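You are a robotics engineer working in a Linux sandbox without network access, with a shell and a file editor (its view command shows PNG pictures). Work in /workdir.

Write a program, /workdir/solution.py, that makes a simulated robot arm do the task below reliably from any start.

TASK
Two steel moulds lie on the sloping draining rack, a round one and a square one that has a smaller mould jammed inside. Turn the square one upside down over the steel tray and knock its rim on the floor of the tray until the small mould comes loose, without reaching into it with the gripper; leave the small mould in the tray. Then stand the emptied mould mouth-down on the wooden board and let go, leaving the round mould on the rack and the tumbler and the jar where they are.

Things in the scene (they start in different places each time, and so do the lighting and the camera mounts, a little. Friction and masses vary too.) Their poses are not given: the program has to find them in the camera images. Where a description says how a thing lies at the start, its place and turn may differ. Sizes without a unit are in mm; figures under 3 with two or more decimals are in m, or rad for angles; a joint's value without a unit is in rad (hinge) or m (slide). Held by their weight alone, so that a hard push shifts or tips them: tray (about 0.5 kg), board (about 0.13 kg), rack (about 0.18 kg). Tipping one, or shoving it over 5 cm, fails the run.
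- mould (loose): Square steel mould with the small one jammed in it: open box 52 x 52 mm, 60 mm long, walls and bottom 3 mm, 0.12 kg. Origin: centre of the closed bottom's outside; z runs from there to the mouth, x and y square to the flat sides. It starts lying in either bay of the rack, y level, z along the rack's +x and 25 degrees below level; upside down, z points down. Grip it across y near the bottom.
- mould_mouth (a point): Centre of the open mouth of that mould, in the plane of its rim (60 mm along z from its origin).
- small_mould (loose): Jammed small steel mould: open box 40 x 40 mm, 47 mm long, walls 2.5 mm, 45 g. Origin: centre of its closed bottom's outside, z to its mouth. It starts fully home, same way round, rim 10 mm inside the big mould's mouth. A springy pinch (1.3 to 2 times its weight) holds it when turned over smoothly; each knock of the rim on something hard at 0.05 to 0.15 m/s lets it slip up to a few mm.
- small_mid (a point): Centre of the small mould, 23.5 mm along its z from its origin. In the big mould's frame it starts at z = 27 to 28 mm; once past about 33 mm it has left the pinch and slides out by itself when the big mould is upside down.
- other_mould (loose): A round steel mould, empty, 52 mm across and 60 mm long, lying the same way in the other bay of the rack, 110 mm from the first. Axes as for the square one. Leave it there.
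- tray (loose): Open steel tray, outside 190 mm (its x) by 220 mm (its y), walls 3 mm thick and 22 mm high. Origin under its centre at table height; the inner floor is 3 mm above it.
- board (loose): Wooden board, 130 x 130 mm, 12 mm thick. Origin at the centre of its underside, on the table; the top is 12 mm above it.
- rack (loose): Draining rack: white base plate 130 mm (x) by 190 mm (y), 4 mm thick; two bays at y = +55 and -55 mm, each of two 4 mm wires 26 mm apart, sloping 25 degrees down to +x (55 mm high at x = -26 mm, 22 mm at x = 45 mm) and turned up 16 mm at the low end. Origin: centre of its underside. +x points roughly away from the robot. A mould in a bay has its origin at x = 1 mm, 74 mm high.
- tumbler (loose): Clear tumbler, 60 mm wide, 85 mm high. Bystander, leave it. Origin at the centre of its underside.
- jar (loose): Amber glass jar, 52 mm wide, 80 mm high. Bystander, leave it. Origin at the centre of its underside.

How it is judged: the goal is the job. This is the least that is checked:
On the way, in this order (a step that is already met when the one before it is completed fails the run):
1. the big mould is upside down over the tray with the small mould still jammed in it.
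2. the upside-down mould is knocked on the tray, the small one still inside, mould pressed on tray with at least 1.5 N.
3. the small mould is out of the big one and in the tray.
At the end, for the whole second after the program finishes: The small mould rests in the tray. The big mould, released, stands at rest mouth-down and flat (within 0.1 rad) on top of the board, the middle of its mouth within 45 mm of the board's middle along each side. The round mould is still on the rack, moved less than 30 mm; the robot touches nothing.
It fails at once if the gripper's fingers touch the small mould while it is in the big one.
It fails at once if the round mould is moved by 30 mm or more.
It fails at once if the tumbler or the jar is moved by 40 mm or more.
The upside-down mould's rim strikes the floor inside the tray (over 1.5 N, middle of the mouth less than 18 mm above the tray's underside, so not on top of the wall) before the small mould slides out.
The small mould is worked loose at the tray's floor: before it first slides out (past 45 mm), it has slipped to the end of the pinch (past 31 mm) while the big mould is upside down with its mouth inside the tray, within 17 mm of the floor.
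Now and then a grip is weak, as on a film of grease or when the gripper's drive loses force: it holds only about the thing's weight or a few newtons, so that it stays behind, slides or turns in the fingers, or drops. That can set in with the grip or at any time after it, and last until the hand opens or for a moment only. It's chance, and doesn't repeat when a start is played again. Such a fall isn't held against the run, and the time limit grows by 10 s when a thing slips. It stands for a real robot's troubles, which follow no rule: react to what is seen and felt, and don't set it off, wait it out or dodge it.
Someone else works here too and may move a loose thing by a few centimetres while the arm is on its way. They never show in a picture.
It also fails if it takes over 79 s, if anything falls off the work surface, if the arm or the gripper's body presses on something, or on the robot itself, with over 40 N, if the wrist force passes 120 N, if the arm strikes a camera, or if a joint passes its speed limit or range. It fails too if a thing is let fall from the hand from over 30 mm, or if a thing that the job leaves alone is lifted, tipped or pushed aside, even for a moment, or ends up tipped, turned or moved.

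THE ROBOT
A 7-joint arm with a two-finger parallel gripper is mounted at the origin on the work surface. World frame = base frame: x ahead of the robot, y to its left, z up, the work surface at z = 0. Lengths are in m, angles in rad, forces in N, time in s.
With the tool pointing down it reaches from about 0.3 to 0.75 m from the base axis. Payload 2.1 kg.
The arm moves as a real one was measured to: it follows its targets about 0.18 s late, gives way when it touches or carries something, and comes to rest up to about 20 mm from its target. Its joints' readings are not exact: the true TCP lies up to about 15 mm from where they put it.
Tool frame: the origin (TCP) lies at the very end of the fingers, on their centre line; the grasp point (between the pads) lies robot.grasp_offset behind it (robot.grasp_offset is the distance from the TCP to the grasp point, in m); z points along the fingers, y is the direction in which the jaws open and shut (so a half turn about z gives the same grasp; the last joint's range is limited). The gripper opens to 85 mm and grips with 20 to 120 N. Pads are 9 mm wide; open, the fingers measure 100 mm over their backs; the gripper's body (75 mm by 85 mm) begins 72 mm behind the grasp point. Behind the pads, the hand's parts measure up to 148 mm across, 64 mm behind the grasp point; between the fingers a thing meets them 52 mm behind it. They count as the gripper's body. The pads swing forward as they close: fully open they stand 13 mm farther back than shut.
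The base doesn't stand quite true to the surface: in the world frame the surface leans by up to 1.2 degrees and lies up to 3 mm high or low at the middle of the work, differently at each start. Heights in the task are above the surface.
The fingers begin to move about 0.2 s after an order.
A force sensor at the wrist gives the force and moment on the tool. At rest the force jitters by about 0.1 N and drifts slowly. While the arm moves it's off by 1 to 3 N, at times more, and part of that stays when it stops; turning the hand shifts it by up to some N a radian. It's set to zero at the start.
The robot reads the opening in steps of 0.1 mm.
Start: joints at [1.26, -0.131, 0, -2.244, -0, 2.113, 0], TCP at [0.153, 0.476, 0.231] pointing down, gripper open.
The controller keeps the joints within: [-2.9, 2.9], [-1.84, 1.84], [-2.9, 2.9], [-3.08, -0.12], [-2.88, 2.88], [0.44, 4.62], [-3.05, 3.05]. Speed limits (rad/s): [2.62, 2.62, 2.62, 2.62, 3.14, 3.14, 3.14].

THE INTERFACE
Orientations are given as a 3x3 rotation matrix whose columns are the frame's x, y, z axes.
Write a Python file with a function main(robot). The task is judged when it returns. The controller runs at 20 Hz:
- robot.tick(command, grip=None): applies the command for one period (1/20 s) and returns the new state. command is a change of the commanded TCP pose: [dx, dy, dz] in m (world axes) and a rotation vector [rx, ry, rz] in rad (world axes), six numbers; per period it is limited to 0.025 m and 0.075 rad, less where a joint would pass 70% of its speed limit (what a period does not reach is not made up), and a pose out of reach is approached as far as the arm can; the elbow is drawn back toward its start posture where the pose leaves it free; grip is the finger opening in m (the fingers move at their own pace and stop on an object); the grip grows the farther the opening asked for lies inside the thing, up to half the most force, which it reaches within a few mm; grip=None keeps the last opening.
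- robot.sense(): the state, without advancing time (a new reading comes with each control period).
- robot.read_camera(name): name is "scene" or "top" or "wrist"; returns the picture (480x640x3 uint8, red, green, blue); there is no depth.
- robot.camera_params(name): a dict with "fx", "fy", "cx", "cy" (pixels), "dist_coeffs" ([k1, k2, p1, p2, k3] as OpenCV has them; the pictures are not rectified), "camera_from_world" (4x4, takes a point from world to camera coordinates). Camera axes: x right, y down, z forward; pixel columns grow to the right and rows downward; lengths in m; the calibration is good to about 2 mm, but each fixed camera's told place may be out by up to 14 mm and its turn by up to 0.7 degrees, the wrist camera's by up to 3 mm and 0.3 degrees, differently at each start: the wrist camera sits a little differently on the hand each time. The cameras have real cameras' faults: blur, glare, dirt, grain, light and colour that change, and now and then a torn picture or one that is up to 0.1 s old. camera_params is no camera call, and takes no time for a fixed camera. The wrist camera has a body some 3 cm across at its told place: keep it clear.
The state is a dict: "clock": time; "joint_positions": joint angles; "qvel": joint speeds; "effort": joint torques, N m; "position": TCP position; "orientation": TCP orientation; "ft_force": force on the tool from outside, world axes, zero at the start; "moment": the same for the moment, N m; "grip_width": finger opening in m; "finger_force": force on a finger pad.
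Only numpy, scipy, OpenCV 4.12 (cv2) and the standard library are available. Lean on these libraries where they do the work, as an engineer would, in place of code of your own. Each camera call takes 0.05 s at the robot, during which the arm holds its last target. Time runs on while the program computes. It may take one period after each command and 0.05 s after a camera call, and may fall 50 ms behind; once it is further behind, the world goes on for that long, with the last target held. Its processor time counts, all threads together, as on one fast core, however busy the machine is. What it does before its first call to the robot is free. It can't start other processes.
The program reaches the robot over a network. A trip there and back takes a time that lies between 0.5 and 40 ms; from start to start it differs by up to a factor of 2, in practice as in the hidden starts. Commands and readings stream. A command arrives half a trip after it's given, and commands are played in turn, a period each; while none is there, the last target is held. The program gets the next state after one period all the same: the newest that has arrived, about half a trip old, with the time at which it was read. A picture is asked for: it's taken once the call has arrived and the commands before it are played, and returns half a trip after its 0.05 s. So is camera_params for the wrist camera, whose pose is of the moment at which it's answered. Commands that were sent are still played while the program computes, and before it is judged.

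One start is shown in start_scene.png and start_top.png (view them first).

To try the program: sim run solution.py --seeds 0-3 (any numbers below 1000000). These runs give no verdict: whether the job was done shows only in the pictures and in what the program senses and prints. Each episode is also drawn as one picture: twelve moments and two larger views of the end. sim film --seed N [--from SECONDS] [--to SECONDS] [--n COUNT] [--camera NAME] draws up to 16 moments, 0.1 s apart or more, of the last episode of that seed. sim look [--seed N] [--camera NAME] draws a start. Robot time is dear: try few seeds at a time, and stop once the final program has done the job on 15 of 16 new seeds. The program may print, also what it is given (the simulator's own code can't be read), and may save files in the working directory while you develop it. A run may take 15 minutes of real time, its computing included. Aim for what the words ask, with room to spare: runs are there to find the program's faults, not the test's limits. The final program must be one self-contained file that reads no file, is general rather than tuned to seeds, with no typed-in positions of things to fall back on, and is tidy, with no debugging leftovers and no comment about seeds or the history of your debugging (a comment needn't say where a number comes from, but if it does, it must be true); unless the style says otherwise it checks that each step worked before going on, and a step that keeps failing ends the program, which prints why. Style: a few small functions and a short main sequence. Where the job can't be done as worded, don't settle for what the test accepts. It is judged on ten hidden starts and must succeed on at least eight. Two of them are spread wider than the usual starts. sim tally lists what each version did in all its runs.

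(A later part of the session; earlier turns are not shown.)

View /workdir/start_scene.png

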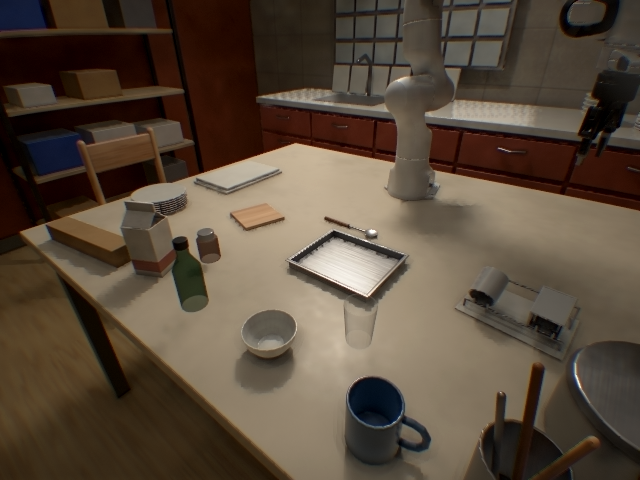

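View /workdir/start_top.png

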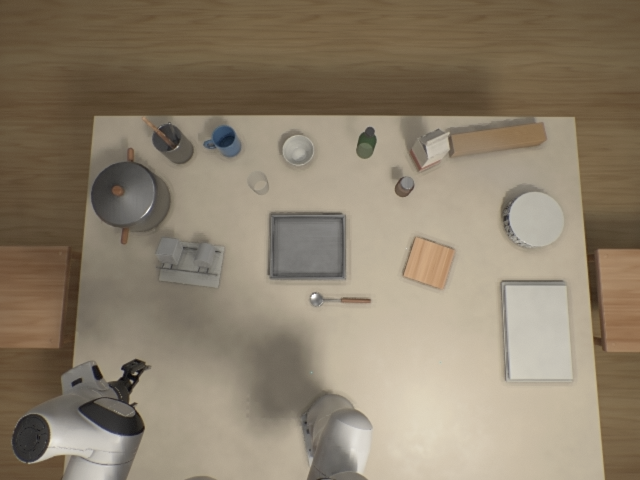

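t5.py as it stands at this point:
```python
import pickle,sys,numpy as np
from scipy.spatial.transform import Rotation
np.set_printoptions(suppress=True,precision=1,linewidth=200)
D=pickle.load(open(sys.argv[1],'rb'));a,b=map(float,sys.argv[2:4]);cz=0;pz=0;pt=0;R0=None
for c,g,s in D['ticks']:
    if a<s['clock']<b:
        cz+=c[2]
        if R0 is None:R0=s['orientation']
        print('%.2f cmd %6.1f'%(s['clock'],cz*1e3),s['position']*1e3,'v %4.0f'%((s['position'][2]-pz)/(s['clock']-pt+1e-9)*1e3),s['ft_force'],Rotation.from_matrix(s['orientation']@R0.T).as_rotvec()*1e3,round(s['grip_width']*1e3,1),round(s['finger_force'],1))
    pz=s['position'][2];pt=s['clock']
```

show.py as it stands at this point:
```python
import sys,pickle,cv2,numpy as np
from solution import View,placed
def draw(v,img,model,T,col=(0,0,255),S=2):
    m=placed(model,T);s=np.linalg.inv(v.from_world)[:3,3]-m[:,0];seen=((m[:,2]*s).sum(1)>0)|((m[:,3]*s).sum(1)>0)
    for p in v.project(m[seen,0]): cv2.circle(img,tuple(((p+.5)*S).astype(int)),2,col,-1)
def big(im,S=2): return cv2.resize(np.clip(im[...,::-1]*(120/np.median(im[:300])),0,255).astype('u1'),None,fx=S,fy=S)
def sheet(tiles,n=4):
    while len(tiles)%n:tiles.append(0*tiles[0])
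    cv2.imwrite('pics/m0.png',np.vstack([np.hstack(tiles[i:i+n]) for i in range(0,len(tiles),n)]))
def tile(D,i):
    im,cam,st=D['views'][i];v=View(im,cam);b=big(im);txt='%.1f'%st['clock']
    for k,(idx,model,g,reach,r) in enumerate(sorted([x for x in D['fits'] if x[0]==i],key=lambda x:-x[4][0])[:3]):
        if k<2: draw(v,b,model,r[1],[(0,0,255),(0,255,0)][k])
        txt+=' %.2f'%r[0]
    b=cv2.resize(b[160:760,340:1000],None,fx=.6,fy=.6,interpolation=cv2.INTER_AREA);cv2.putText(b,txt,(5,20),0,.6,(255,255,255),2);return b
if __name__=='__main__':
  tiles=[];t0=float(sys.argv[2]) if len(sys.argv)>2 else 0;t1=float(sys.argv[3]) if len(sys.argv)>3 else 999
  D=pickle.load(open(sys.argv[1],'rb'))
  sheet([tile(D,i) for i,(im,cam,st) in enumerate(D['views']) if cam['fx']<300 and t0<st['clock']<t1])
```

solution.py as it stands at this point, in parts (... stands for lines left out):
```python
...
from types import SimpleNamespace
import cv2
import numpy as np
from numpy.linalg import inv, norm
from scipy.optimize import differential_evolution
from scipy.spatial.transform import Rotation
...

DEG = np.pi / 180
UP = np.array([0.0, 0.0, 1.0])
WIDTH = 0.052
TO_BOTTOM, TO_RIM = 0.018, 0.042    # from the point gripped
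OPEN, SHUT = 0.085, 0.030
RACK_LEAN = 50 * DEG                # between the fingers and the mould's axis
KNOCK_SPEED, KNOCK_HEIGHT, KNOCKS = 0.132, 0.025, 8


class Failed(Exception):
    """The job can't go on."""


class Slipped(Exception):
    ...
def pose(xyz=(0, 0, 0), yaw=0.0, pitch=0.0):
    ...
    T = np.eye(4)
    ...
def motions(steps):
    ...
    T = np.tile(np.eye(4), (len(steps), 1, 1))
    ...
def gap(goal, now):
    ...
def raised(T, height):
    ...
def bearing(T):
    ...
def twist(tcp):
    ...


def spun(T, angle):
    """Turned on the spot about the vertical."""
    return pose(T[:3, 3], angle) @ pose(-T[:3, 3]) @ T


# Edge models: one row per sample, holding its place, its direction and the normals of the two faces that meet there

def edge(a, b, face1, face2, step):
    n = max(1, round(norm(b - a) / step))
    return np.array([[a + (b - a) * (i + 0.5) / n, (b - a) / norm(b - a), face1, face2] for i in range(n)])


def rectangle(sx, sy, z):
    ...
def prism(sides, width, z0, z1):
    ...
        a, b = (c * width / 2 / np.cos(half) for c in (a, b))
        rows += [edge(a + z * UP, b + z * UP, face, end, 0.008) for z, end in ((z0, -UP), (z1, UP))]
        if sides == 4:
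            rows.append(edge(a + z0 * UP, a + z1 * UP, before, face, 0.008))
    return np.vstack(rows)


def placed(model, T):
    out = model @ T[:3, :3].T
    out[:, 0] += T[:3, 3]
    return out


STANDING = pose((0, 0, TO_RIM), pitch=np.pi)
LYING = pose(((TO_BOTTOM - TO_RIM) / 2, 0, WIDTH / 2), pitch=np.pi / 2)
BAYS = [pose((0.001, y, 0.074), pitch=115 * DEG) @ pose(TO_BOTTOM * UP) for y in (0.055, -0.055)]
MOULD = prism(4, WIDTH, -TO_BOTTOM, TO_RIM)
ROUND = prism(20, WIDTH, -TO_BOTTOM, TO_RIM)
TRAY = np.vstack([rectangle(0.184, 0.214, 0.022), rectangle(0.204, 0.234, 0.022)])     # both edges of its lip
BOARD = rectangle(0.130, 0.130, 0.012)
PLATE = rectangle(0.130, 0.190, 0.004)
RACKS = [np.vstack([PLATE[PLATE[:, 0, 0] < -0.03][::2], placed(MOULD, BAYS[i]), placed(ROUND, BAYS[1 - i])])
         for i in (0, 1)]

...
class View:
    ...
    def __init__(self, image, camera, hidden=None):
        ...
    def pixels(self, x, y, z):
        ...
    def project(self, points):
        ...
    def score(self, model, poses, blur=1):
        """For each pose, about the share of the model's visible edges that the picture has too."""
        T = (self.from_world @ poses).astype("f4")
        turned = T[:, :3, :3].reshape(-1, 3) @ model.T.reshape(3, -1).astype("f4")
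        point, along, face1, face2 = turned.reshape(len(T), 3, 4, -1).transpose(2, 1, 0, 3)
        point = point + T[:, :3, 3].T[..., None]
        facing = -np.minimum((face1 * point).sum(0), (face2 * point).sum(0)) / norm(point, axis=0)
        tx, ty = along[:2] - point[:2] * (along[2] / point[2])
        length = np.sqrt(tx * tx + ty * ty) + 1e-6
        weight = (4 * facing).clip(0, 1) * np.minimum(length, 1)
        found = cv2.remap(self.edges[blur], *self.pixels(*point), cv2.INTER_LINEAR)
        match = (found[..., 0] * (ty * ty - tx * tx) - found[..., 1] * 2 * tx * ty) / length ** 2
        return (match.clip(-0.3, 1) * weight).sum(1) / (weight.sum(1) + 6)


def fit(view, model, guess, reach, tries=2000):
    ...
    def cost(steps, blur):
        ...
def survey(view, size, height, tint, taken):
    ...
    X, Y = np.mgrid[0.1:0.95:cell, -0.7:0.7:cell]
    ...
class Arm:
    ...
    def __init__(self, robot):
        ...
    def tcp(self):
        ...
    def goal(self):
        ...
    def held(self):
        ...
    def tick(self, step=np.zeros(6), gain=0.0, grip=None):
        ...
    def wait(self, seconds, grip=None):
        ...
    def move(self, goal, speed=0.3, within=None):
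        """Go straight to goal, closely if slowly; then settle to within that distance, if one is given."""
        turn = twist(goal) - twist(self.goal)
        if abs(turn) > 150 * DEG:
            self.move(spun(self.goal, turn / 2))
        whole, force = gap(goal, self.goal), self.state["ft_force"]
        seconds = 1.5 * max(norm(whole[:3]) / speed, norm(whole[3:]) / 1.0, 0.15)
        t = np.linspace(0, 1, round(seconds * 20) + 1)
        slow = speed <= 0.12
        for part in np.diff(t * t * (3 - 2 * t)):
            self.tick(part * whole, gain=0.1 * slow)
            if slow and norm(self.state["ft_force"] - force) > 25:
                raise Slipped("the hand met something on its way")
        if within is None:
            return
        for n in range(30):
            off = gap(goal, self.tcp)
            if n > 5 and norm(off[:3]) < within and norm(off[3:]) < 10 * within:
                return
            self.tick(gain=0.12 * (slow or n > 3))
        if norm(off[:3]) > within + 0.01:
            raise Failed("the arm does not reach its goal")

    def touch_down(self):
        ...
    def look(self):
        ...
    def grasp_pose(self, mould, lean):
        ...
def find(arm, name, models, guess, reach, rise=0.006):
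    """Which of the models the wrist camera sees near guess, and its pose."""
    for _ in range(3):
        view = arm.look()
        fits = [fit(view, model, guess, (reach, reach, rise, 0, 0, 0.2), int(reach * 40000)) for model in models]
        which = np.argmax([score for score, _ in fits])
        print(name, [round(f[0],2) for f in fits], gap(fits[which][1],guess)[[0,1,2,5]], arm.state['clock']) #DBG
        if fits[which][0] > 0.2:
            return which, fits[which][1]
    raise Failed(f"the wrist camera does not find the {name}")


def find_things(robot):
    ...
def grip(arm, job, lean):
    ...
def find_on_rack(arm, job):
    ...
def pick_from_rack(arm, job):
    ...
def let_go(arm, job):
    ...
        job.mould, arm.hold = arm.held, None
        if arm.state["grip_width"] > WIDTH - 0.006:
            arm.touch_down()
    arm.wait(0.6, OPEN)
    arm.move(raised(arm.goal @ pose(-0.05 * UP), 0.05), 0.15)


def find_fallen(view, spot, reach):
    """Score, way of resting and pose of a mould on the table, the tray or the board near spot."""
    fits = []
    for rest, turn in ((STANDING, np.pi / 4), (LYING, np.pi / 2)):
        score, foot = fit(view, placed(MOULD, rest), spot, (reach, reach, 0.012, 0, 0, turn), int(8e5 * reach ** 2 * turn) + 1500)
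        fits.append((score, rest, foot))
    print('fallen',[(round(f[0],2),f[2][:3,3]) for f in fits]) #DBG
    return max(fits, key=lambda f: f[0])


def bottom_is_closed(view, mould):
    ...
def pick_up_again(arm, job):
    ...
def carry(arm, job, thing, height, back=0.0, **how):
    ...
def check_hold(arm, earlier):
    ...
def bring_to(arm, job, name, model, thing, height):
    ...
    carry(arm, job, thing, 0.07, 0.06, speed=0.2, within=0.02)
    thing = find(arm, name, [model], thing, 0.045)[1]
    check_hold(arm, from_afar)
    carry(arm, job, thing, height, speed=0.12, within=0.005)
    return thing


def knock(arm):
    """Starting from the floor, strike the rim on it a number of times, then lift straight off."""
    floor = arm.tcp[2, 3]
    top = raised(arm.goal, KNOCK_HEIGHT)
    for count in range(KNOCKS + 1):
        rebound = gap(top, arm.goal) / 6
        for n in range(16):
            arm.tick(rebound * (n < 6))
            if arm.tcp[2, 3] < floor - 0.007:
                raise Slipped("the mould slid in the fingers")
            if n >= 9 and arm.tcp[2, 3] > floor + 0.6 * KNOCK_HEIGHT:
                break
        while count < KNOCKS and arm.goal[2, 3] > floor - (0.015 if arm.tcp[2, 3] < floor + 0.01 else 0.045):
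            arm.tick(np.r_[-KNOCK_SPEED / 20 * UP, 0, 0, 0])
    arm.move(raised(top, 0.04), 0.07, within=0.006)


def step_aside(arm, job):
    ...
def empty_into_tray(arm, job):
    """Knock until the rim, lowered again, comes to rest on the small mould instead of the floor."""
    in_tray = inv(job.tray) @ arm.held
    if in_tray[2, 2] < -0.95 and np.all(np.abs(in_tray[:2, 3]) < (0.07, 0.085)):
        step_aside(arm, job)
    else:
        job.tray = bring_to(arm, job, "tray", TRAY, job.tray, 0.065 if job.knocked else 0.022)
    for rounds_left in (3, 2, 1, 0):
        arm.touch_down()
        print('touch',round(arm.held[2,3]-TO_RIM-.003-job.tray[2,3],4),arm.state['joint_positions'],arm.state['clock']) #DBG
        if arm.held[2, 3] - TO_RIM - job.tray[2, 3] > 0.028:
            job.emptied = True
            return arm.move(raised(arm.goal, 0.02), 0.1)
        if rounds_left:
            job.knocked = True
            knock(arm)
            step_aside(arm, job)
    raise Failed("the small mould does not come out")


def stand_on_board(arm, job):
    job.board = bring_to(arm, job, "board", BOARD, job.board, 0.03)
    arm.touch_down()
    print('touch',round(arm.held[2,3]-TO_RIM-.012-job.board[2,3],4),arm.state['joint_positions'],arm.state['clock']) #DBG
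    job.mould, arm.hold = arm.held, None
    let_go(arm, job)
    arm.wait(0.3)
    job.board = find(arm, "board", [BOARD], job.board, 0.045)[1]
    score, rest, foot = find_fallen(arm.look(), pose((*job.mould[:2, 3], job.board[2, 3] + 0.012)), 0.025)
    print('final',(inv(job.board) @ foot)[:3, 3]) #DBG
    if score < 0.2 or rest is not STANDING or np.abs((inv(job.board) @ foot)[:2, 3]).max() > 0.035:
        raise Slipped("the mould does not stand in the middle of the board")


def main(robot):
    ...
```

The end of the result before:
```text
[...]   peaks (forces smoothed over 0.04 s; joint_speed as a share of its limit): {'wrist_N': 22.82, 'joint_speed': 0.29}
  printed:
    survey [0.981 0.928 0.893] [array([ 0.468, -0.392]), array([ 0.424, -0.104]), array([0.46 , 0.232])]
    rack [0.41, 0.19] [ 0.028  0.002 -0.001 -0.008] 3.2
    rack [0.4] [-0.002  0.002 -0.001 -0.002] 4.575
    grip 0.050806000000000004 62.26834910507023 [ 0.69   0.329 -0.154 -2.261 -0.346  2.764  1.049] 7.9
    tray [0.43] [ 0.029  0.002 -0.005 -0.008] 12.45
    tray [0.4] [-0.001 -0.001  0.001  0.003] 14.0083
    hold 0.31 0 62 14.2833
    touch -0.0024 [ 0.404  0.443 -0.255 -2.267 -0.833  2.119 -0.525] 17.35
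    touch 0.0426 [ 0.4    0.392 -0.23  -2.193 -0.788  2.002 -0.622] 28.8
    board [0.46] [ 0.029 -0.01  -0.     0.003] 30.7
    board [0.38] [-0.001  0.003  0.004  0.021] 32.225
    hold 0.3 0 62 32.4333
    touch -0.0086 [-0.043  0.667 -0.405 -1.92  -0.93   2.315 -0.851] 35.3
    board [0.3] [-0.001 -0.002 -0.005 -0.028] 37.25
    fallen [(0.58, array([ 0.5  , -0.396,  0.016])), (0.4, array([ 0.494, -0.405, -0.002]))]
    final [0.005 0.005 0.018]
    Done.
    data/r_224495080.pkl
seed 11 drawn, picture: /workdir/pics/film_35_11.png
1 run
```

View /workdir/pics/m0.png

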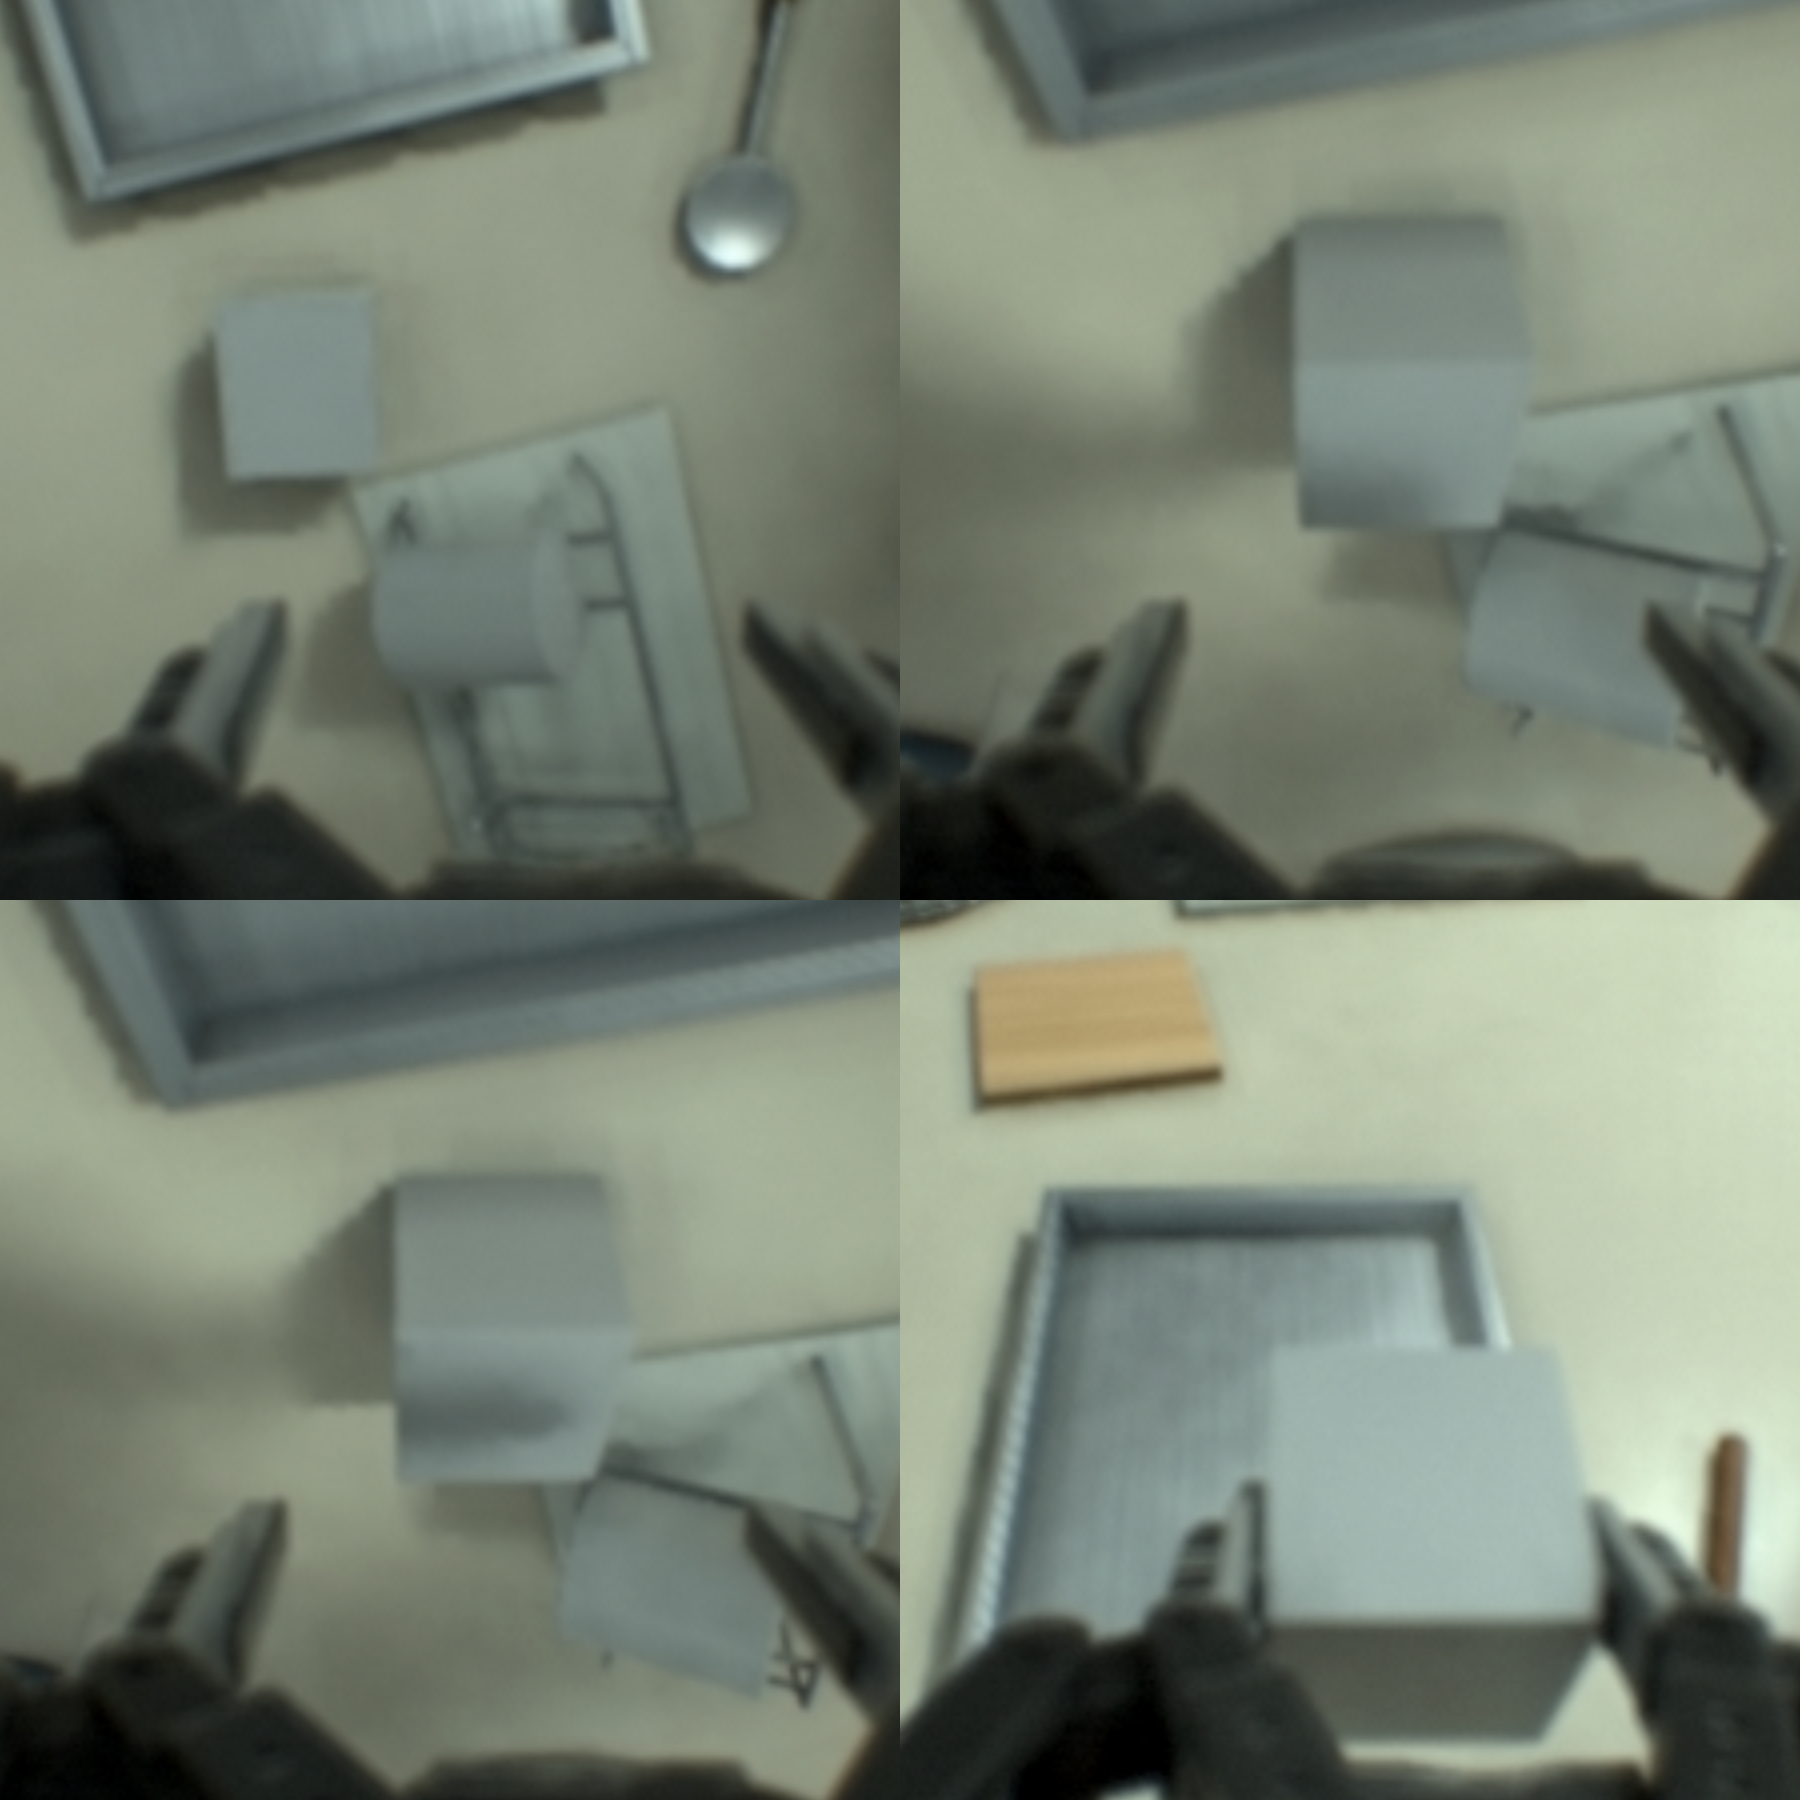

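```bash
cd /workdir; python3 - <<'E'
import cv2
a=cv2.imread('pics/film_33_11.png')
cv2.imwrite('pics/m0.png',np.vstack([cv2.resize(a[225:450,0:600],None,fx=3,fy=3,interpolation=cv2.INTER_CUBIC),cv2.resize(a[800:1025,600:1200],None,fx=3,fy=3,interpolation=cv2.INTER_CUBIC)])) if (np:=__import__('numpy')) else 0
E
python3 t5.py data/r_224348510.pkl 20.8 27 | awk 'NR%3==0' | cut -c1-75
```

View /workdir/pics/m0.png

```text
20.92 cmd    0.1 [520.2  70.4  13.8] v   -8 [-1.5 -2.7 -4.4] [-0.5  1.9  1.
21.07 cmd    4.3 [519.7  70.8  13.6] v    0 [-0.8 -2.7 -3.1] [-1.5  2.1  2.
21.22 cmd   12.9 [519.4  70.6  13.8] v    3 [-0.9 -2.6 -4.4] [-4.5  1.  10.
21.37 cmd   25.6 [520.3  69.6  17. ] v   34 [-1.4 -2.8 -4.9] [-10.6   0.7  
21.52 cmd   40.6 [524.   68.2  26.6] v   78 [-1.  -3.3 -4.8] [-18.1  -0.1  
21.67 cmd   55.0 [526.6  68.9  41.6] v  108 [-1.5 -2.3 -4.4] [-17.7  -0.9  
21.82 cmd   66.3 [526.8  70.6  58. ] v  108 [-2.2 -2.7 -3.8] [-11.5  -0.8  
21.97 cmd   72.6 [525.3  71.8  71.9] v   83 [-1.3 -2.2 -3.8] [-5.7  0.1  2.
22.12 cmd   78.9 [523.   72.3  80.7] v   45 [-1.6 -2.8 -3.6] [-2.3  1.5  0.
22.27 cmd  120.9 [520.6  72.6  85.8] v   45 [-1.6 -2.6 -6.4] [-1.6  7.6  2.
22.42 cmd  126.6 [519.4  72.8 107.6] v  197 [-0.9 -2.3 -5.7] [-1.1 20.5  7.
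22.57 cmd  127.1 [522.9  72.4 135.1] v  146 [-0.6 -2.8 -2.9] [-4.1  7.   3.
22.72 cmd  128.0 [519.7  68.7 142.3] v    9 [-1.  -3.  -4.3] [-31.4  15.8  
22.87 cmd  129.2 [512.2  65.7 139.3] v  -24 [-0.8 -3.1 -3.9] [-83.1  52.1  
23.02 cmd  130.7 [506.8  63.  137.1] v   -7 [-1.  -2.1 -3.3] [-170.    89.7
23.17 cmd  132.4 [500.4  61.3 138.1] v   11 [-1.  -1.4 -3.1] [-280.6  126.9
23.32 cmd  134.3 [494.8  58.4 140.1] v   13 [ 0.4 -1.3 -2.5] [-409.1  152.6
23.47 cmd  136.2 [486.9  56.3 141.7] v   12 [ 0.8  0.1 -1.7] [-541.4  185.3
23.62 cmd  138.1 [476.7  52.5 146.5] v   41 [-0.1  0.8 -1.4] [-679.1  224.8
23.77 cmd  140.0 [467.6  47.8 152.8] v   39 [-0.2  1.8  0.1] [-819.5  263.8
23.92 cmd  141.7 [460.5  43.6 156.7] v   18 [ 0.5  2.2 -0.3] [-955.7  304.2
24.07 cmd  143.3 [454.9  39.7 157.8] v    3 [ 1.7  3.4 -1.2] [-1083.9   345
24.22 cmd  144.6 [450.4  36.5 157.7] v   -1 [ 1.   3.2 -1.3] [-1200.6   383
24.37 cmd  145.6 [446.6  34.8 157.5] v   -2 [ 1.   4.8 -1.8] [-1301.4   416
24.52 cmd  146.3 [444.   33.3 157. ] v   -4 [ 1.2  5.4 -1.1] [-1381.6   441
24.67 cmd  146.5 [442.6  32.  156.1] v   -7 [ 0.7  4.9 -1.8] [-1436.3   460
24.82 cmd  146.5 [442.7  31.5 155. ] v   -8 [ 1.2  4.8 -1.7] [-1461.    469
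24.97 cmd  145.5 [443.9  30.6 155.2] v    7 [ 1.1  4.8 -1.3] [-1467.5   470
25.12 cmd  145.5 [446.   29.5 156.5] v    6 [ 1.4  4.8 -1.5] [-1471.8   468
25.38 cmd  145.5 [447.7  28.8 156.6] v   -0 [ 1.1  4.8 -1.5] [-1478.4   467
25.60 cmd  140.3 [448.   28.  157.1] v    3 [ 1.3  5.2 -1.2] [-1483.4   466
25.75 cmd  127.8 [448.2  23.7 156.7] v   -9 [ 1.1  6.2 -0.9] [-1487.5   472
25.90 cmd  112.3 [452.7   9.3 149.4] v  -71 [ 0.9  5.9 -1. ] [-1489.9   475
26.05 cmd   98.3 [457.4 -15.4 134.2] v -112 [ 1.3  5.2 -1.8] [-1494.    474
26.20 cmd   90.1 [459.4 -42.1 117.6] v -105 [ 2.6  4.3 -1.9] [-1495.7   478
26.35 cmd   89.5 [459.6 -60.9 106.2] v  -58 [ 2.1  4.  -2.2] [-1495.4   484
26.50 cmd   88.5 [459.  -65.5 103. ] v   -6 [ 1.5  4.9 -1.3] [-1494.3   487
26.65 cmd   87.4 [459.8 -63.9 102.7] v   -3 [ 1.6  4.8 -1.2] [-1493.7   482
26.92 cmd   87.4 [461.2 -62.3 102.9] v    1 [ 1.5  5.1 -1.5] [-1495.3   476
```

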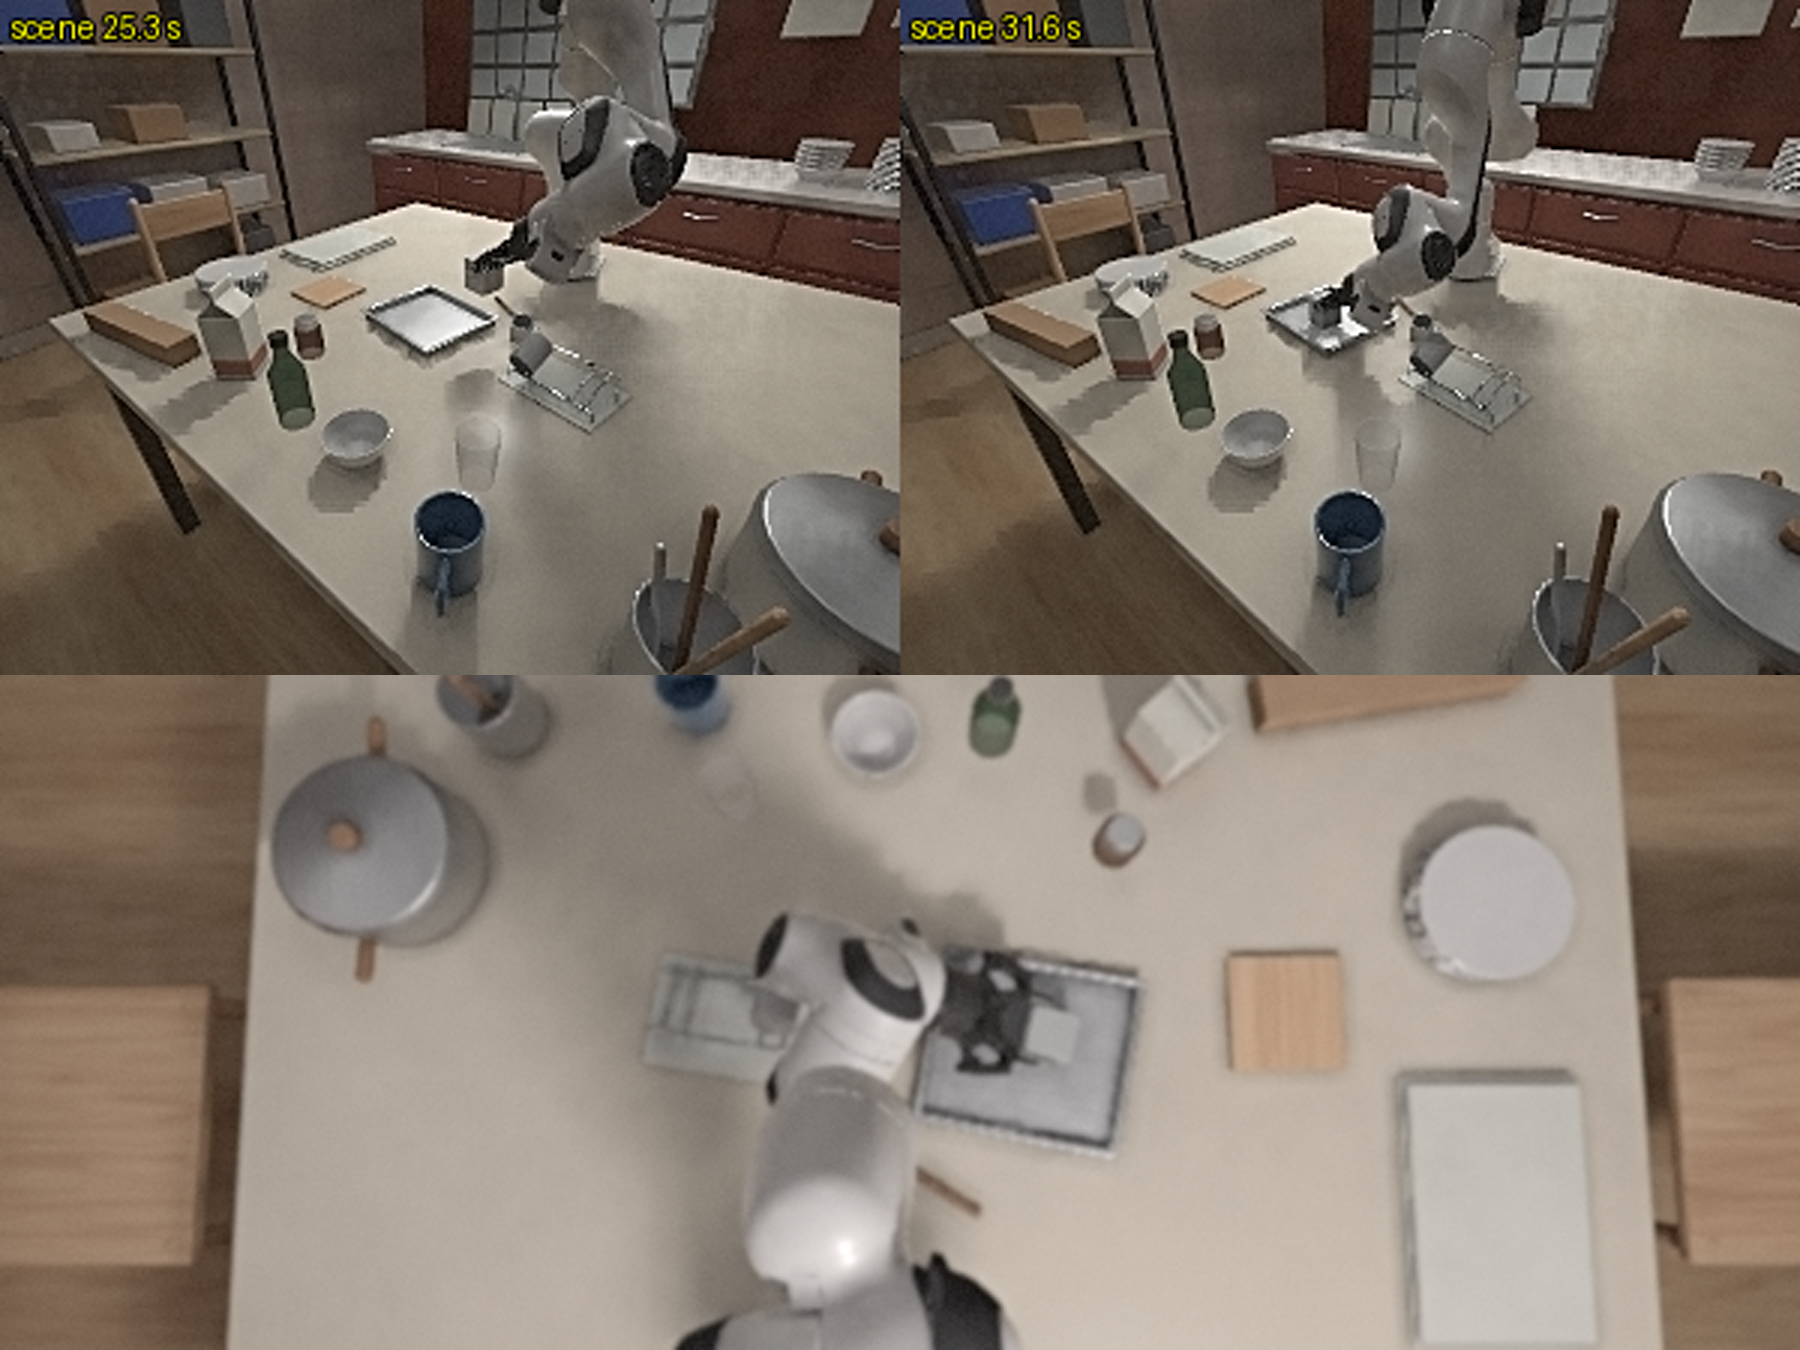

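```bash
cd /workdir; cat > t8.py <<'E'
from solution import *
import pickle,glob
np.set_printoptions(suppress=True,precision=2,linewidth=200,legacy='1.25')
class A(Arm):
    def __init__(s,v): s.im,s.cam,s.state=v;s.robot=s
    def wait(s,t):pass
    def read_camera(s,n):return s.im
    def camera_params(s,n):return s.cam
for f in sorted(glob.glob('old/r_224*')+glob.glob('data/r_*')):
    D=pickle.load(open(f,'rb'));out=[]
    for idx,model,g,reach,r in D['fits']:
        if tuple(reach)==(0.005, 0.004, 0.006, 0, 0.05, 0):
            v=A(D['views'][idx]).look()
            u=fit(v,MOULD,g,reach,200)[0]
            w=max((fit(v,MOULD,g@pose(pitch=t*DEG),(0.022,0.003,0.022,0,0.2,0)) for t in(-20,0,20,40,60)),key=lambda f:f[0])
            out.append((round(u,2),round(w[0],2),int(np.degrees(norm(gap(w[1],g)[3:])))))
    idx,model,g,reach,r=[x for x in D['fits'] if x[0]==2][0];bay=int(np.allclose(model,RACKS[1]))
    v=A(D['views'][2]).look()
    print(out,'bay',round(fit(v,MOULD,r[1]@BAYS[bay],(.008,.008,.008,0,.1,0))[0],2),'round',round(fit(v,MOULD,r[1]@BAYS[1-bay],(.008,.008,.008,0,.1,0))[0],2),'between',round(fit(v,MOULD,r[1]@pose((0,.055*(2*bay-1),0))@BAYS[bay],(.008,.008,.008,0,.1,0))[0],2))
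E
python3 t8.py; python3 - <<'E'
from show import *
D=pickle.load(open('data/r_224297423.pkl','rb'))
for idx,m,g,reach,r in D['fits']:
    if reach[4]==.1:
        im,cam,st=D['views'][idx];b=big(im);draw(View(im,cam),b,m,r[1]);cv2.imwrite('pics/m0.png',b[200:800,100:900])
E
```

View /workdir/pics/m0.png

```text
[(0.28, 0.28, 57)] bay 0.53 round 0.19 between 0.28
[(0.39, 0.39, 1), (0.37, 0.39, 9)] bay 0.43 round 0.14 between 0.26
[(0.43, 0.4, 17), (0.44, 0.41, 16)] bay 0.5 round 0.13 between 0.36
[(0.36, 0.36, 2)] bay 0.37 round 0.2 between 0.24
[(0.34, 0.38, 31), (0.33, 0.49, 0)] bay 0.37 round 0.21 between 0.23
[(0.11, 0.12, 28), (0.43, 0.43, 0)] bay 0.45 round 0.14 between 0.26
[(0.39, 0.37, 0), (0.43, 0.39, 0)] bay 0.51 round 0.17 between 0.25
[(0.26, 0.28, 20), (0.35, 0.35, 0)] bay 0.43 round 0.24 between 0.2
[(0.32, 0.32, 2), (0.42, 0.41, 1)] bay 0.44 round 0.23 between 0.28
[(0.3, 0.3, 1), (0.39, 0.39, 0)] bay 0.47 round 0.18 between 0.31
[(0.39, 0.38, 0), (0.43, 0.43, 0)] bay 0.42 round 0.2 between 0.31
```

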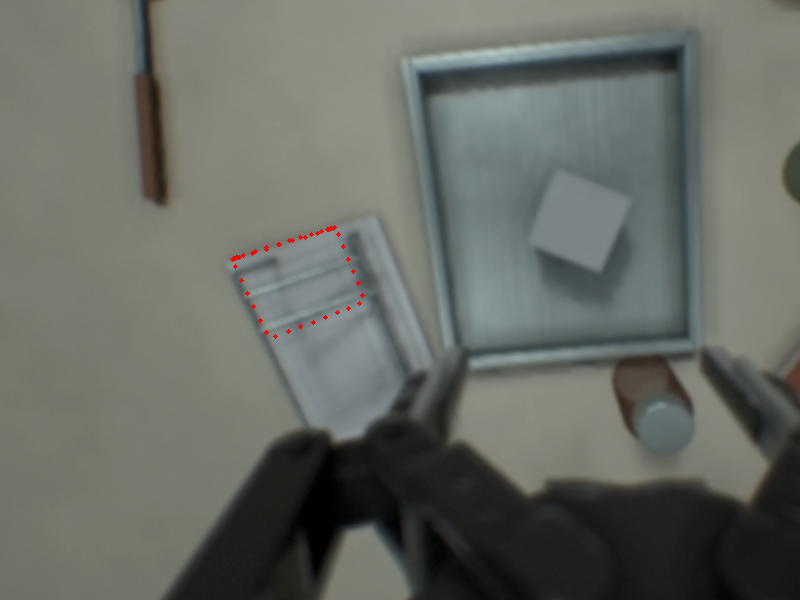

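```bash
cd /workdir; python3 - <<'E'
s=open('solution.py').read()
s=s.replace('''# Edge models: one row per sample, holding its place, its direction and the normals of the two faces that meet there
''','''# Edge models: one row per sample, holding its place, its direction and the normals of the two faces that meet there.
# A sample without a direction stands for a plain spot, where no edge should show.
''')
s=s.replace('''def placed(''','''def plain(T):
    """A face at T's origin that looks along its z."""
    return placed(np.array([[(x, y, 0), 0 * UP, UP, UP] for x in (-0.013, 0, 0.013) for y in (-0.013, 0, 0.013)]), T)


def placed(''')
s=s.replace('''MOULD = prism(4, WIDTH, -TO_BOTTOM, TO_RIM)
''','''BOTTOM = plain(pose(-TO_BOTTOM * UP, pitch=np.pi))
SIDES = [plain(pose((0, 0, 0.012), k * np.pi / 2, np.pi / 2) @ pose(WIDTH / 2 * UP)) for k in range(4)]
MOULD = np.vstack([prism(4, WIDTH, -TO_BOTTOM, TO_RIM), BOTTOM, *SIDES])
''')
s=s.replace('''        weight = (4 * facing).clip(0, 1) * np.minimum(length, 1)
''','''        weight = (4 * facing).clip(0, 1) * np.minimum(length, 1)
''')
s=s.replace('''        return (match.clip(-0.3, 1) * weight).sum(1) / (weight.sum(1) + 6)
''','''        stray = norm(found, axis=2) * (length < 1e-5) * (facing > 0.45)
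        return (match.clip(-0.3, 1) * weight - 1.5 * stray).sum(1) / (weight.sum(1) + 6)
''')
s=s.replace('''"""For each pose, about the share of the model's visible edges that the picture has too."""''','''"""For each pose, about the share of the model's visible edges that the picture has, less the stray ones."""''')
s=s.replace("norm(whole[3:]) / 1.0","norm(whole[3:]) / 1.2")
i=s.index("def find_fallen");j=s.index("def knock(")
s=s[:i]+'''def find_resting(view, spot, reach, rise):
    """Score, way of resting and pose of the footprint of a mould on a level surface near spot."""
    fits = []
    for rest, turn in ((STANDING, np.pi / 4), (LYING, np.pi)):
        tries = int(5e5 * reach ** 2 * turn) + 2000
        score, foot = fit(view, placed(MOULD, rest), spot, (reach, reach, rise, 0, 0, turn), tries)
        fits.append((score, rest, foot))
    print('resting',[(round(f[0],2),f[2][:3,3]) for f in fits]) #DBG
    return max(fits, key=lambda f: f[0])


def shows_mouth(view, mould):
    """Whether the end taken for the bottom has edges inside it."""
    spots = view.project(placed(BOTTOM, mould)[None, :, 0])
    print('inner edges',norm(cv2.remap(view.edges[3], spots, None, cv2.INTER_LINEAR), axis=2).mean()) #DBG
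    return norm(cv2.remap(view.edges[3], spots, None, cv2.INTER_LINEAR), axis=2).mean() > 0.1


def still_in_bay(arm, job):
    bay = job.rack @ BAYS[job.bay]
    if norm((job.mould - bay)[:2, 3]) > 0.06:
        return False
    arm.move(raised(arm.grasp_pose(bay, RACK_LEAN), 0.07), within=0.01)
    print('in bay',fit(arm.look(), MOULD, bay, (0.012, 0.012, 0.012, 0, 0.1, 0))[0]) #DBG
    return fit(arm.look(), MOULD, bay, (0.012, 0.012, 0.012, 0, 0.1, 0))[0] > 0.25


def pick_up_again(arm, job):
    """Find the mould where it slipped to and grip it there."""
    let_go(arm, job)
    if still_in_bay(arm, job):
        return pick_from_rack(arm, job)
    facing = twist(arm.goal)
    spot = pose((*job.mould[:2, 3], job.rack[2, 3] + 0.005), bearing(job.mould) + facing)
    arm.move(spot @ pose((0.03, 0, 0.18), np.pi, np.pi), within=0.02)
    score, rest, foot = find_resting(arm.look(), spot, 0.13, 0.012)
    mouth = np.zeros(3)
    for _ in range(5):
        if score < 0.22:
            break
        lean, turns, best = (15 * DEG, 4, -job.way * 110 * DEG) if rest is STANDING else (55 * DEG, 2, facing)
        options = [foot @ pose(yaw=2 * np.pi * k / turns) @ rest for k in range(turns)]
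        job.mould = min(options, key=lambda m: abs(twist(arm.grasp_pose(m, lean)) - best) - 10 * m[:3, 2] @ mouth)
        above = raised(arm.grasp_pose(job.mould, lean) @ pose(-0.03 * UP), 0.05)
        off = gap(above, arm.goal)
        there = norm(off[:3]) < 0.03 and norm(off[3:]) < 0.25
        arm.move(above, within=0.01)
        view = arm.look()
        if there and not shows_mouth(view, job.mould):
            return grip(arm, job, lean)
        if there:
            mouth = -job.mould[:3, 2]
        level = job.rack[2, 3] + (0.014 if norm((foot - job.board)[:2, 3]) < 0.07 else 0.003)
        score, rest, foot = find_resting(view, pose((*foot[:2, 3], level)), 0.025, 0.007)
    raise Failed("the mould is not found standing mouth-down or lying on its side")


def carry(arm, job, thing, height, back=0.0, turn_over=True, **how):
    """Bring the point gripped to height over thing, or some way back from it, mouth-down or tilted as it is.

    The hand leans sideways, and towards the base when far out, which spares reach and what stands beyond."""
    sideways = np.interp(norm(thing[:2, 3]), (0.5, 0.7), (90, 118)) * DEG
    pitch = np.pi if turn_over else np.arccos(np.clip(arm.held[2, 2], -1, 1))
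    spot = pose(thing[:3, 3], bearing(thing) - job.way * sideways) @ pose((back, 0, height), pitch=pitch)
    arm.move(spot @ inv(arm.hold), **how)


def check_hold(arm):
    """See where the mould sits in the fingers, in case it has slid or turned."""
    view = arm.look()
    unmoved = fit(view, MOULD, arm.held, (0.005, 0.004, 0.006, 0, 0.05, 0), 200)[0]
    score = 0 #DBG
    if unmoved < 0.25:
        score, seen = max((fit(view, MOULD, arm.held @ pose(pitch=turn * DEG), (0.022, 0.003, 0.022, 0, 0.2, 0))
                           for turn in (-20, 0, 20, 40, 60)), key=lambda f: f[0])
        if score > max(unmoved + 0.12, 0.27):
            print('HOLD CHANGED', gap(seen,arm.held)) #DBG
            arm.hold = inv(arm.tcp) @ seen
    print('hold',round(unmoved,2),round(score,2),round(arm.state['finger_force']),arm.state['clock']) #DBG


def bring_to(arm, job, name, model, thing, rim, back):
    """Bring the mould mouth-down over the middle of thing, its rim at that height; returns thing's pose.

    It is turned over only once there, and thing is looked at from a distance back, both before and after."""
    arm.move(raised(arm.goal, max(0, thing[2, 3] + CARRY_HEIGHT - arm.held[2, 3])))
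    carry(arm, job, thing, CARRY_HEIGHT, back, turn_over=False, within=0.02)
    thing = find(arm, name, [model], thing, 0.075)[1]
    carry(arm, job, thing, TO_RIM + max(rim, 0.055), 0.4 * back, speed=0.2, within=0.02)
    thing = find(arm, name, [model], thing, 0.045)[1]
    check_hold(arm)
    carry(arm, job, thing, TO_RIM + rim, speed=0.12, within=0.005)
    return thing


'''+s[j:]
s=s.replace('job.tray, 0.065 if job.knocked else 0.022)','job.tray, 0.065 if job.knocked else 0.022, 0.04)')
s=s.replace('job.board, 0.03)','job.board, 0.03, 0.15)')
s=s.replace('''        if arm.held[2, 3] - TO_RIM - job.tray[2, 3] > 0.028:''','''        rim = arm.held[2, 3] - TO_RIM - job.tray[2, 3]
        if rim > 0.031:''')
s=s.replace('''            job.knocked = True
''','''            job.knocked = True
''')
s=s.replace("find_fallen(arm.look(), pose((*job.mould[:2, 3], job.board[2, 3] + 0.012)), 0.025)","find_resting(arm.look(), pose((*job.mould[:2, 3], job.board[2, 3] + 0.012)), 0.025, 0.01)")
s=s.replace("KNOCK_SPEED, KNOCK_H","CARRY_HEIGHT = 0.16\nKNOCK_SPEED, KNOCK_H",1)
s=s.replace("if fits[which][0] > 0.2:","if fits[which][0] > 0.16:")
open('solution.py','w').write(s)
s=open('t8.py').read()
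s=s.replace("bay=int(np.allclose(model,RACKS[1]))","bay=int(model[30,0,1]<0)")
open('t8.py','w').write(s)
E
python3 t8.py; cat > t9.py <<'E'
exec(open('t8.py').read().split('for f in')[0])
import time
for f in sorted(glob.glob('data/r_*')):
    D=pickle.load(open(f,'rb'));last=None;print(f)
    for idx,model,g,reach,r in D['fits']:
        v=A(D['views'][idx]).look()
        if reach[4]==.1: print(' bay',r[0],fit(v,MOULD,g,reach)[0])
        if abs(reach[5]-np.pi/4)<.01:
            t=time.time();print(' %.2f'%r[0],end=' ');sc,rest,foot=find_resting(v,g,reach[0],.012);dt=time.time()-t
            if reach[0]<.1:
              for k in (0,1): shows_mouth(v,foot@pose(yaw=np.pi*k)@rest)
            else: print('   t',dt)
    idx,model,g,reach,r=[x for x in D['fits'] if x[0]==1][0]
    v=A(D['views'][1]).look();print(' racks',[round(fit(v,m,g,reach,2800)[0],2) for m in RACKS])
E
OMP_NUM_THREADS=1 python3 t9.py
```

```text
[(0.27, 0.28, 57)] bay 0.51 round 0.14 between 0.22
[(0.39, 0.39, 1), (0.34, 0.37, 9)] bay 0.38 round 0.12 between 0.2
[(0.43, 0.4, 17), (0.44, 0.41, 44)] bay 0.46 round 0.12 between 0.26
[(0.36, 0.36, 2)] bay 0.35 round 0.16 between 0.16
[(0.34, 0.38, 31), (0.33, 0.49, 0)] bay 0.36 round 0.17 between 0.16
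[(0.11, 0.12, 28), (0.43, 0.43, 0)] bay 0.45 round 0.13 between 0.24
[(0.39, 0.37, 0), (0.43, 0.4, 0)] bay 0.5 round 0.09 between 0.2
[(0.25, 0.3, 60), (0.35, 0.35, 0)] bay 0.38 round 0.16 between 0.14
[(0.32, 0.32, 2), (0.42, 0.42, 1)] bay 0.43 round 0.14 between 0.22
[(0.29, 0.29, 1), (0.39, 0.39, 1)] bay 0.43 round 0.14 between 0.2
[(0.39, 0.38, 0), (0.43, 0.43, 0)] bay 0.41 round 0.18 between 0.25
data/r_224264437.pkl
 bay 0.11280450224876404 0.10517702251672745
 0.52 resting [(0.48, array([0.44, 0.01, 0.01])), (0.7, array([0.45, 0.01, 0.01]))]
   t 0.5717010498046875
 0.35 resting [(0.21, array([ 0.44, -0.  ,  0.01])), (0.45, array([ 0.44, -0.  ,  0.01]))]
inner edges 0.18346497
inner edges 0.6208639
 0.32 resting [(0.32, array([0.44, 0.02, 0.01])), (0.39, array([0.44, 0.02, 0.01]))]
inner edges 0.00033649843
inner edges 0.26256695
 0.30 resting [(0.38, array([0.44, 0.02, 0.01])), (0.41, array([0.44, 0.02, 0.01]))]
inner edges 0.0012292064
inner edges 0.2526189
 racks [0.41, 0.2]
data/r_224297423.pkl
 bay 0.4104614555835724 0.2563149929046631
 0.66 resting [(0.66, array([ 0.66, -0.11,  0.01])), (0.55, array([ 0.66, -0.11,  0.02]))]
   t 0.5935585498809814
 0.50 resting [(0.5, array([ 0.66, -0.11,  0.01])), (0.33, array([ 0.66, -0.11,  0.01]))]
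inner edges 1.2111444e-05
inner edges 1.2111444e-05
 0.67 resting [(0.67, array([0.51, 0.24, 0.03])), (0.49, array([0.51, 0.24, 0.03]))]
inner edges 0.0001077257
inner edges 0.000107725704
 racks [0.43, 0.25]
data/r_224312673.pkl
 bay 0.3874586820602417 0.35667067766189575
 0.35 resting [(0.27, array([ 0.59, -0.04,  0.02])), (0.35, array([ 0.62, -0.14,  0.02]))]
   t 0.6994326114654541
 0.57 resting [(0.57, array([0.59, 0.28, 0.02])), (0.4, array([0.59, 0.29, 0.02]))]
inner edges 0.0006314532
inner edges 0.0006314532
 racks [0.28, 0.21]
data/r_224348510.pkl
 bay 0.11782529205083847 0.09751321375370026
 0.40 resting [(0.4, array([0.53, 0.08, 0.  ])), (0.54, array([0.53, 0.08, 0.01]))]
   t 0.42839503288269043
 0.43 resting [(0.43, array([ 0.52,  0.07, -0.  ])), (0.47, array([0.52, 0.07, 0.  ]))]
inner edges 0.14392553
inner edges 0.0058287946
 0.45 resting [(0.39, array([ 0.52,  0.07, -0.  ])), (0.41, array([0.52, 0.07, 0.  ]))]
inner edges 0.0036429411
inner edges 0.45649412
 racks [0.41, 0.19]
data/r_224495080.pkl
 0.58 resting [(0.58, array([ 0.5 , -0.4 ,  0.02])), (0.45, array([ 0.5 , -0.4 ,  0.02]))]
inner edges 0.00056050246
inner edges 0.00056050246
 racks [0.4, 0.17]
```

```bash
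cd /workdir; cat > t10.py <<'E'
exec(open('t8.py').read().split('for f in')[0])
import time,sys
for f in sorted(glob.glob('old/r_224*')+glob.glob('data/r_*')):
    D=pickle.load(open(f,'rb'));out=[];seen=set()
    for idx,model,g,reach,r in D['fits']:
        if reach[5]!=.2 or idx in seen: continue
        seen.add(idx);v=A(D['views'][idx]).look()
        ms=[model] if len(model) in(len(TRAY),len(BOARD)) else RACKS
        a=max((fit(v,m,g,reach,int(reach[0]*40000)) for m in ms),key=lambda f:f[0]);b=max((fit(v,m,g,reach,30000) for m in ms),key=lambda f:f[0])
        out.append('%.2f/%.2f:%2d'%(a[0],b[0],1e3*norm(gap(a[1],b[1])[:3])))
    print(*out,sep='  ')
E
OMP_NUM_THREADS=1 python3 t10.py
```

```text
0.41/0.41: 0  0.43/0.43: 0  0.24/0.24: 0  0.30/0.30: 0
0.43/0.41: 0  0.36/0.36: 0  0.38/0.38: 1  0.47/0.47: 0  0.75/0.75: 0  0.58/0.58: 0  0.65/0.65: 0
0.28/0.28: 0  0.41/0.42: 0  0.43/0.43: 0  0.48/0.47: 1  0.42/0.42: 0  0.41/0.41: 0  0.45/0.45: 0  0.29/0.29: 0
0.41/0.41: 0  0.39/0.39: 0  0.36/0.36: 0  0.37/0.37: 0
0.40/0.40: 0  0.40/0.40: 0  0.43/0.43: 0  0.40/0.40: 0  0.46/0.46: 0  0.38/0.37: 0  0.30/0.30: 0
0.40/0.40: 0  0.40/0.39: 0  0.31/0.31: 0  0.26/0.24: 2  0.36/0.36: 0  0.37/0.37: 2  0.30/0.30: 0
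0.43/0.43: 0  0.39/0.39: 0  0.36/0.41: 6  0.43/0.42: 0  0.47/0.47: 2  0.50/0.50: 0  0.39/0.39: 0
0.45/0.45: 0  0.46/0.45: 0  0.32/0.32: 0  0.29/0.30: 0  0.34/0.34: 0  0.36/0.36: 0  0.32/0.30: 5
0.37/0.37: 0  0.35/0.35: 0  0.34/0.33: 2  0.33/0.31:14  0.45/0.45: 0  0.49/0.49: 0  0.38/0.38: 0
0.39/0.39: 0  0.35/0.34: 1  0.37/0.36: 3  0.35/0.35: 0  0.44/0.44: 0  0.32/0.30: 3  0.34/0.33: 4
0.40/0.40: 0  0.40/0.39: 0  0.57/0.57: 0  0.45/0.46: 1  0.41/0.41: 0  0.37/0.33: 0  0.35/0.35: 0
```

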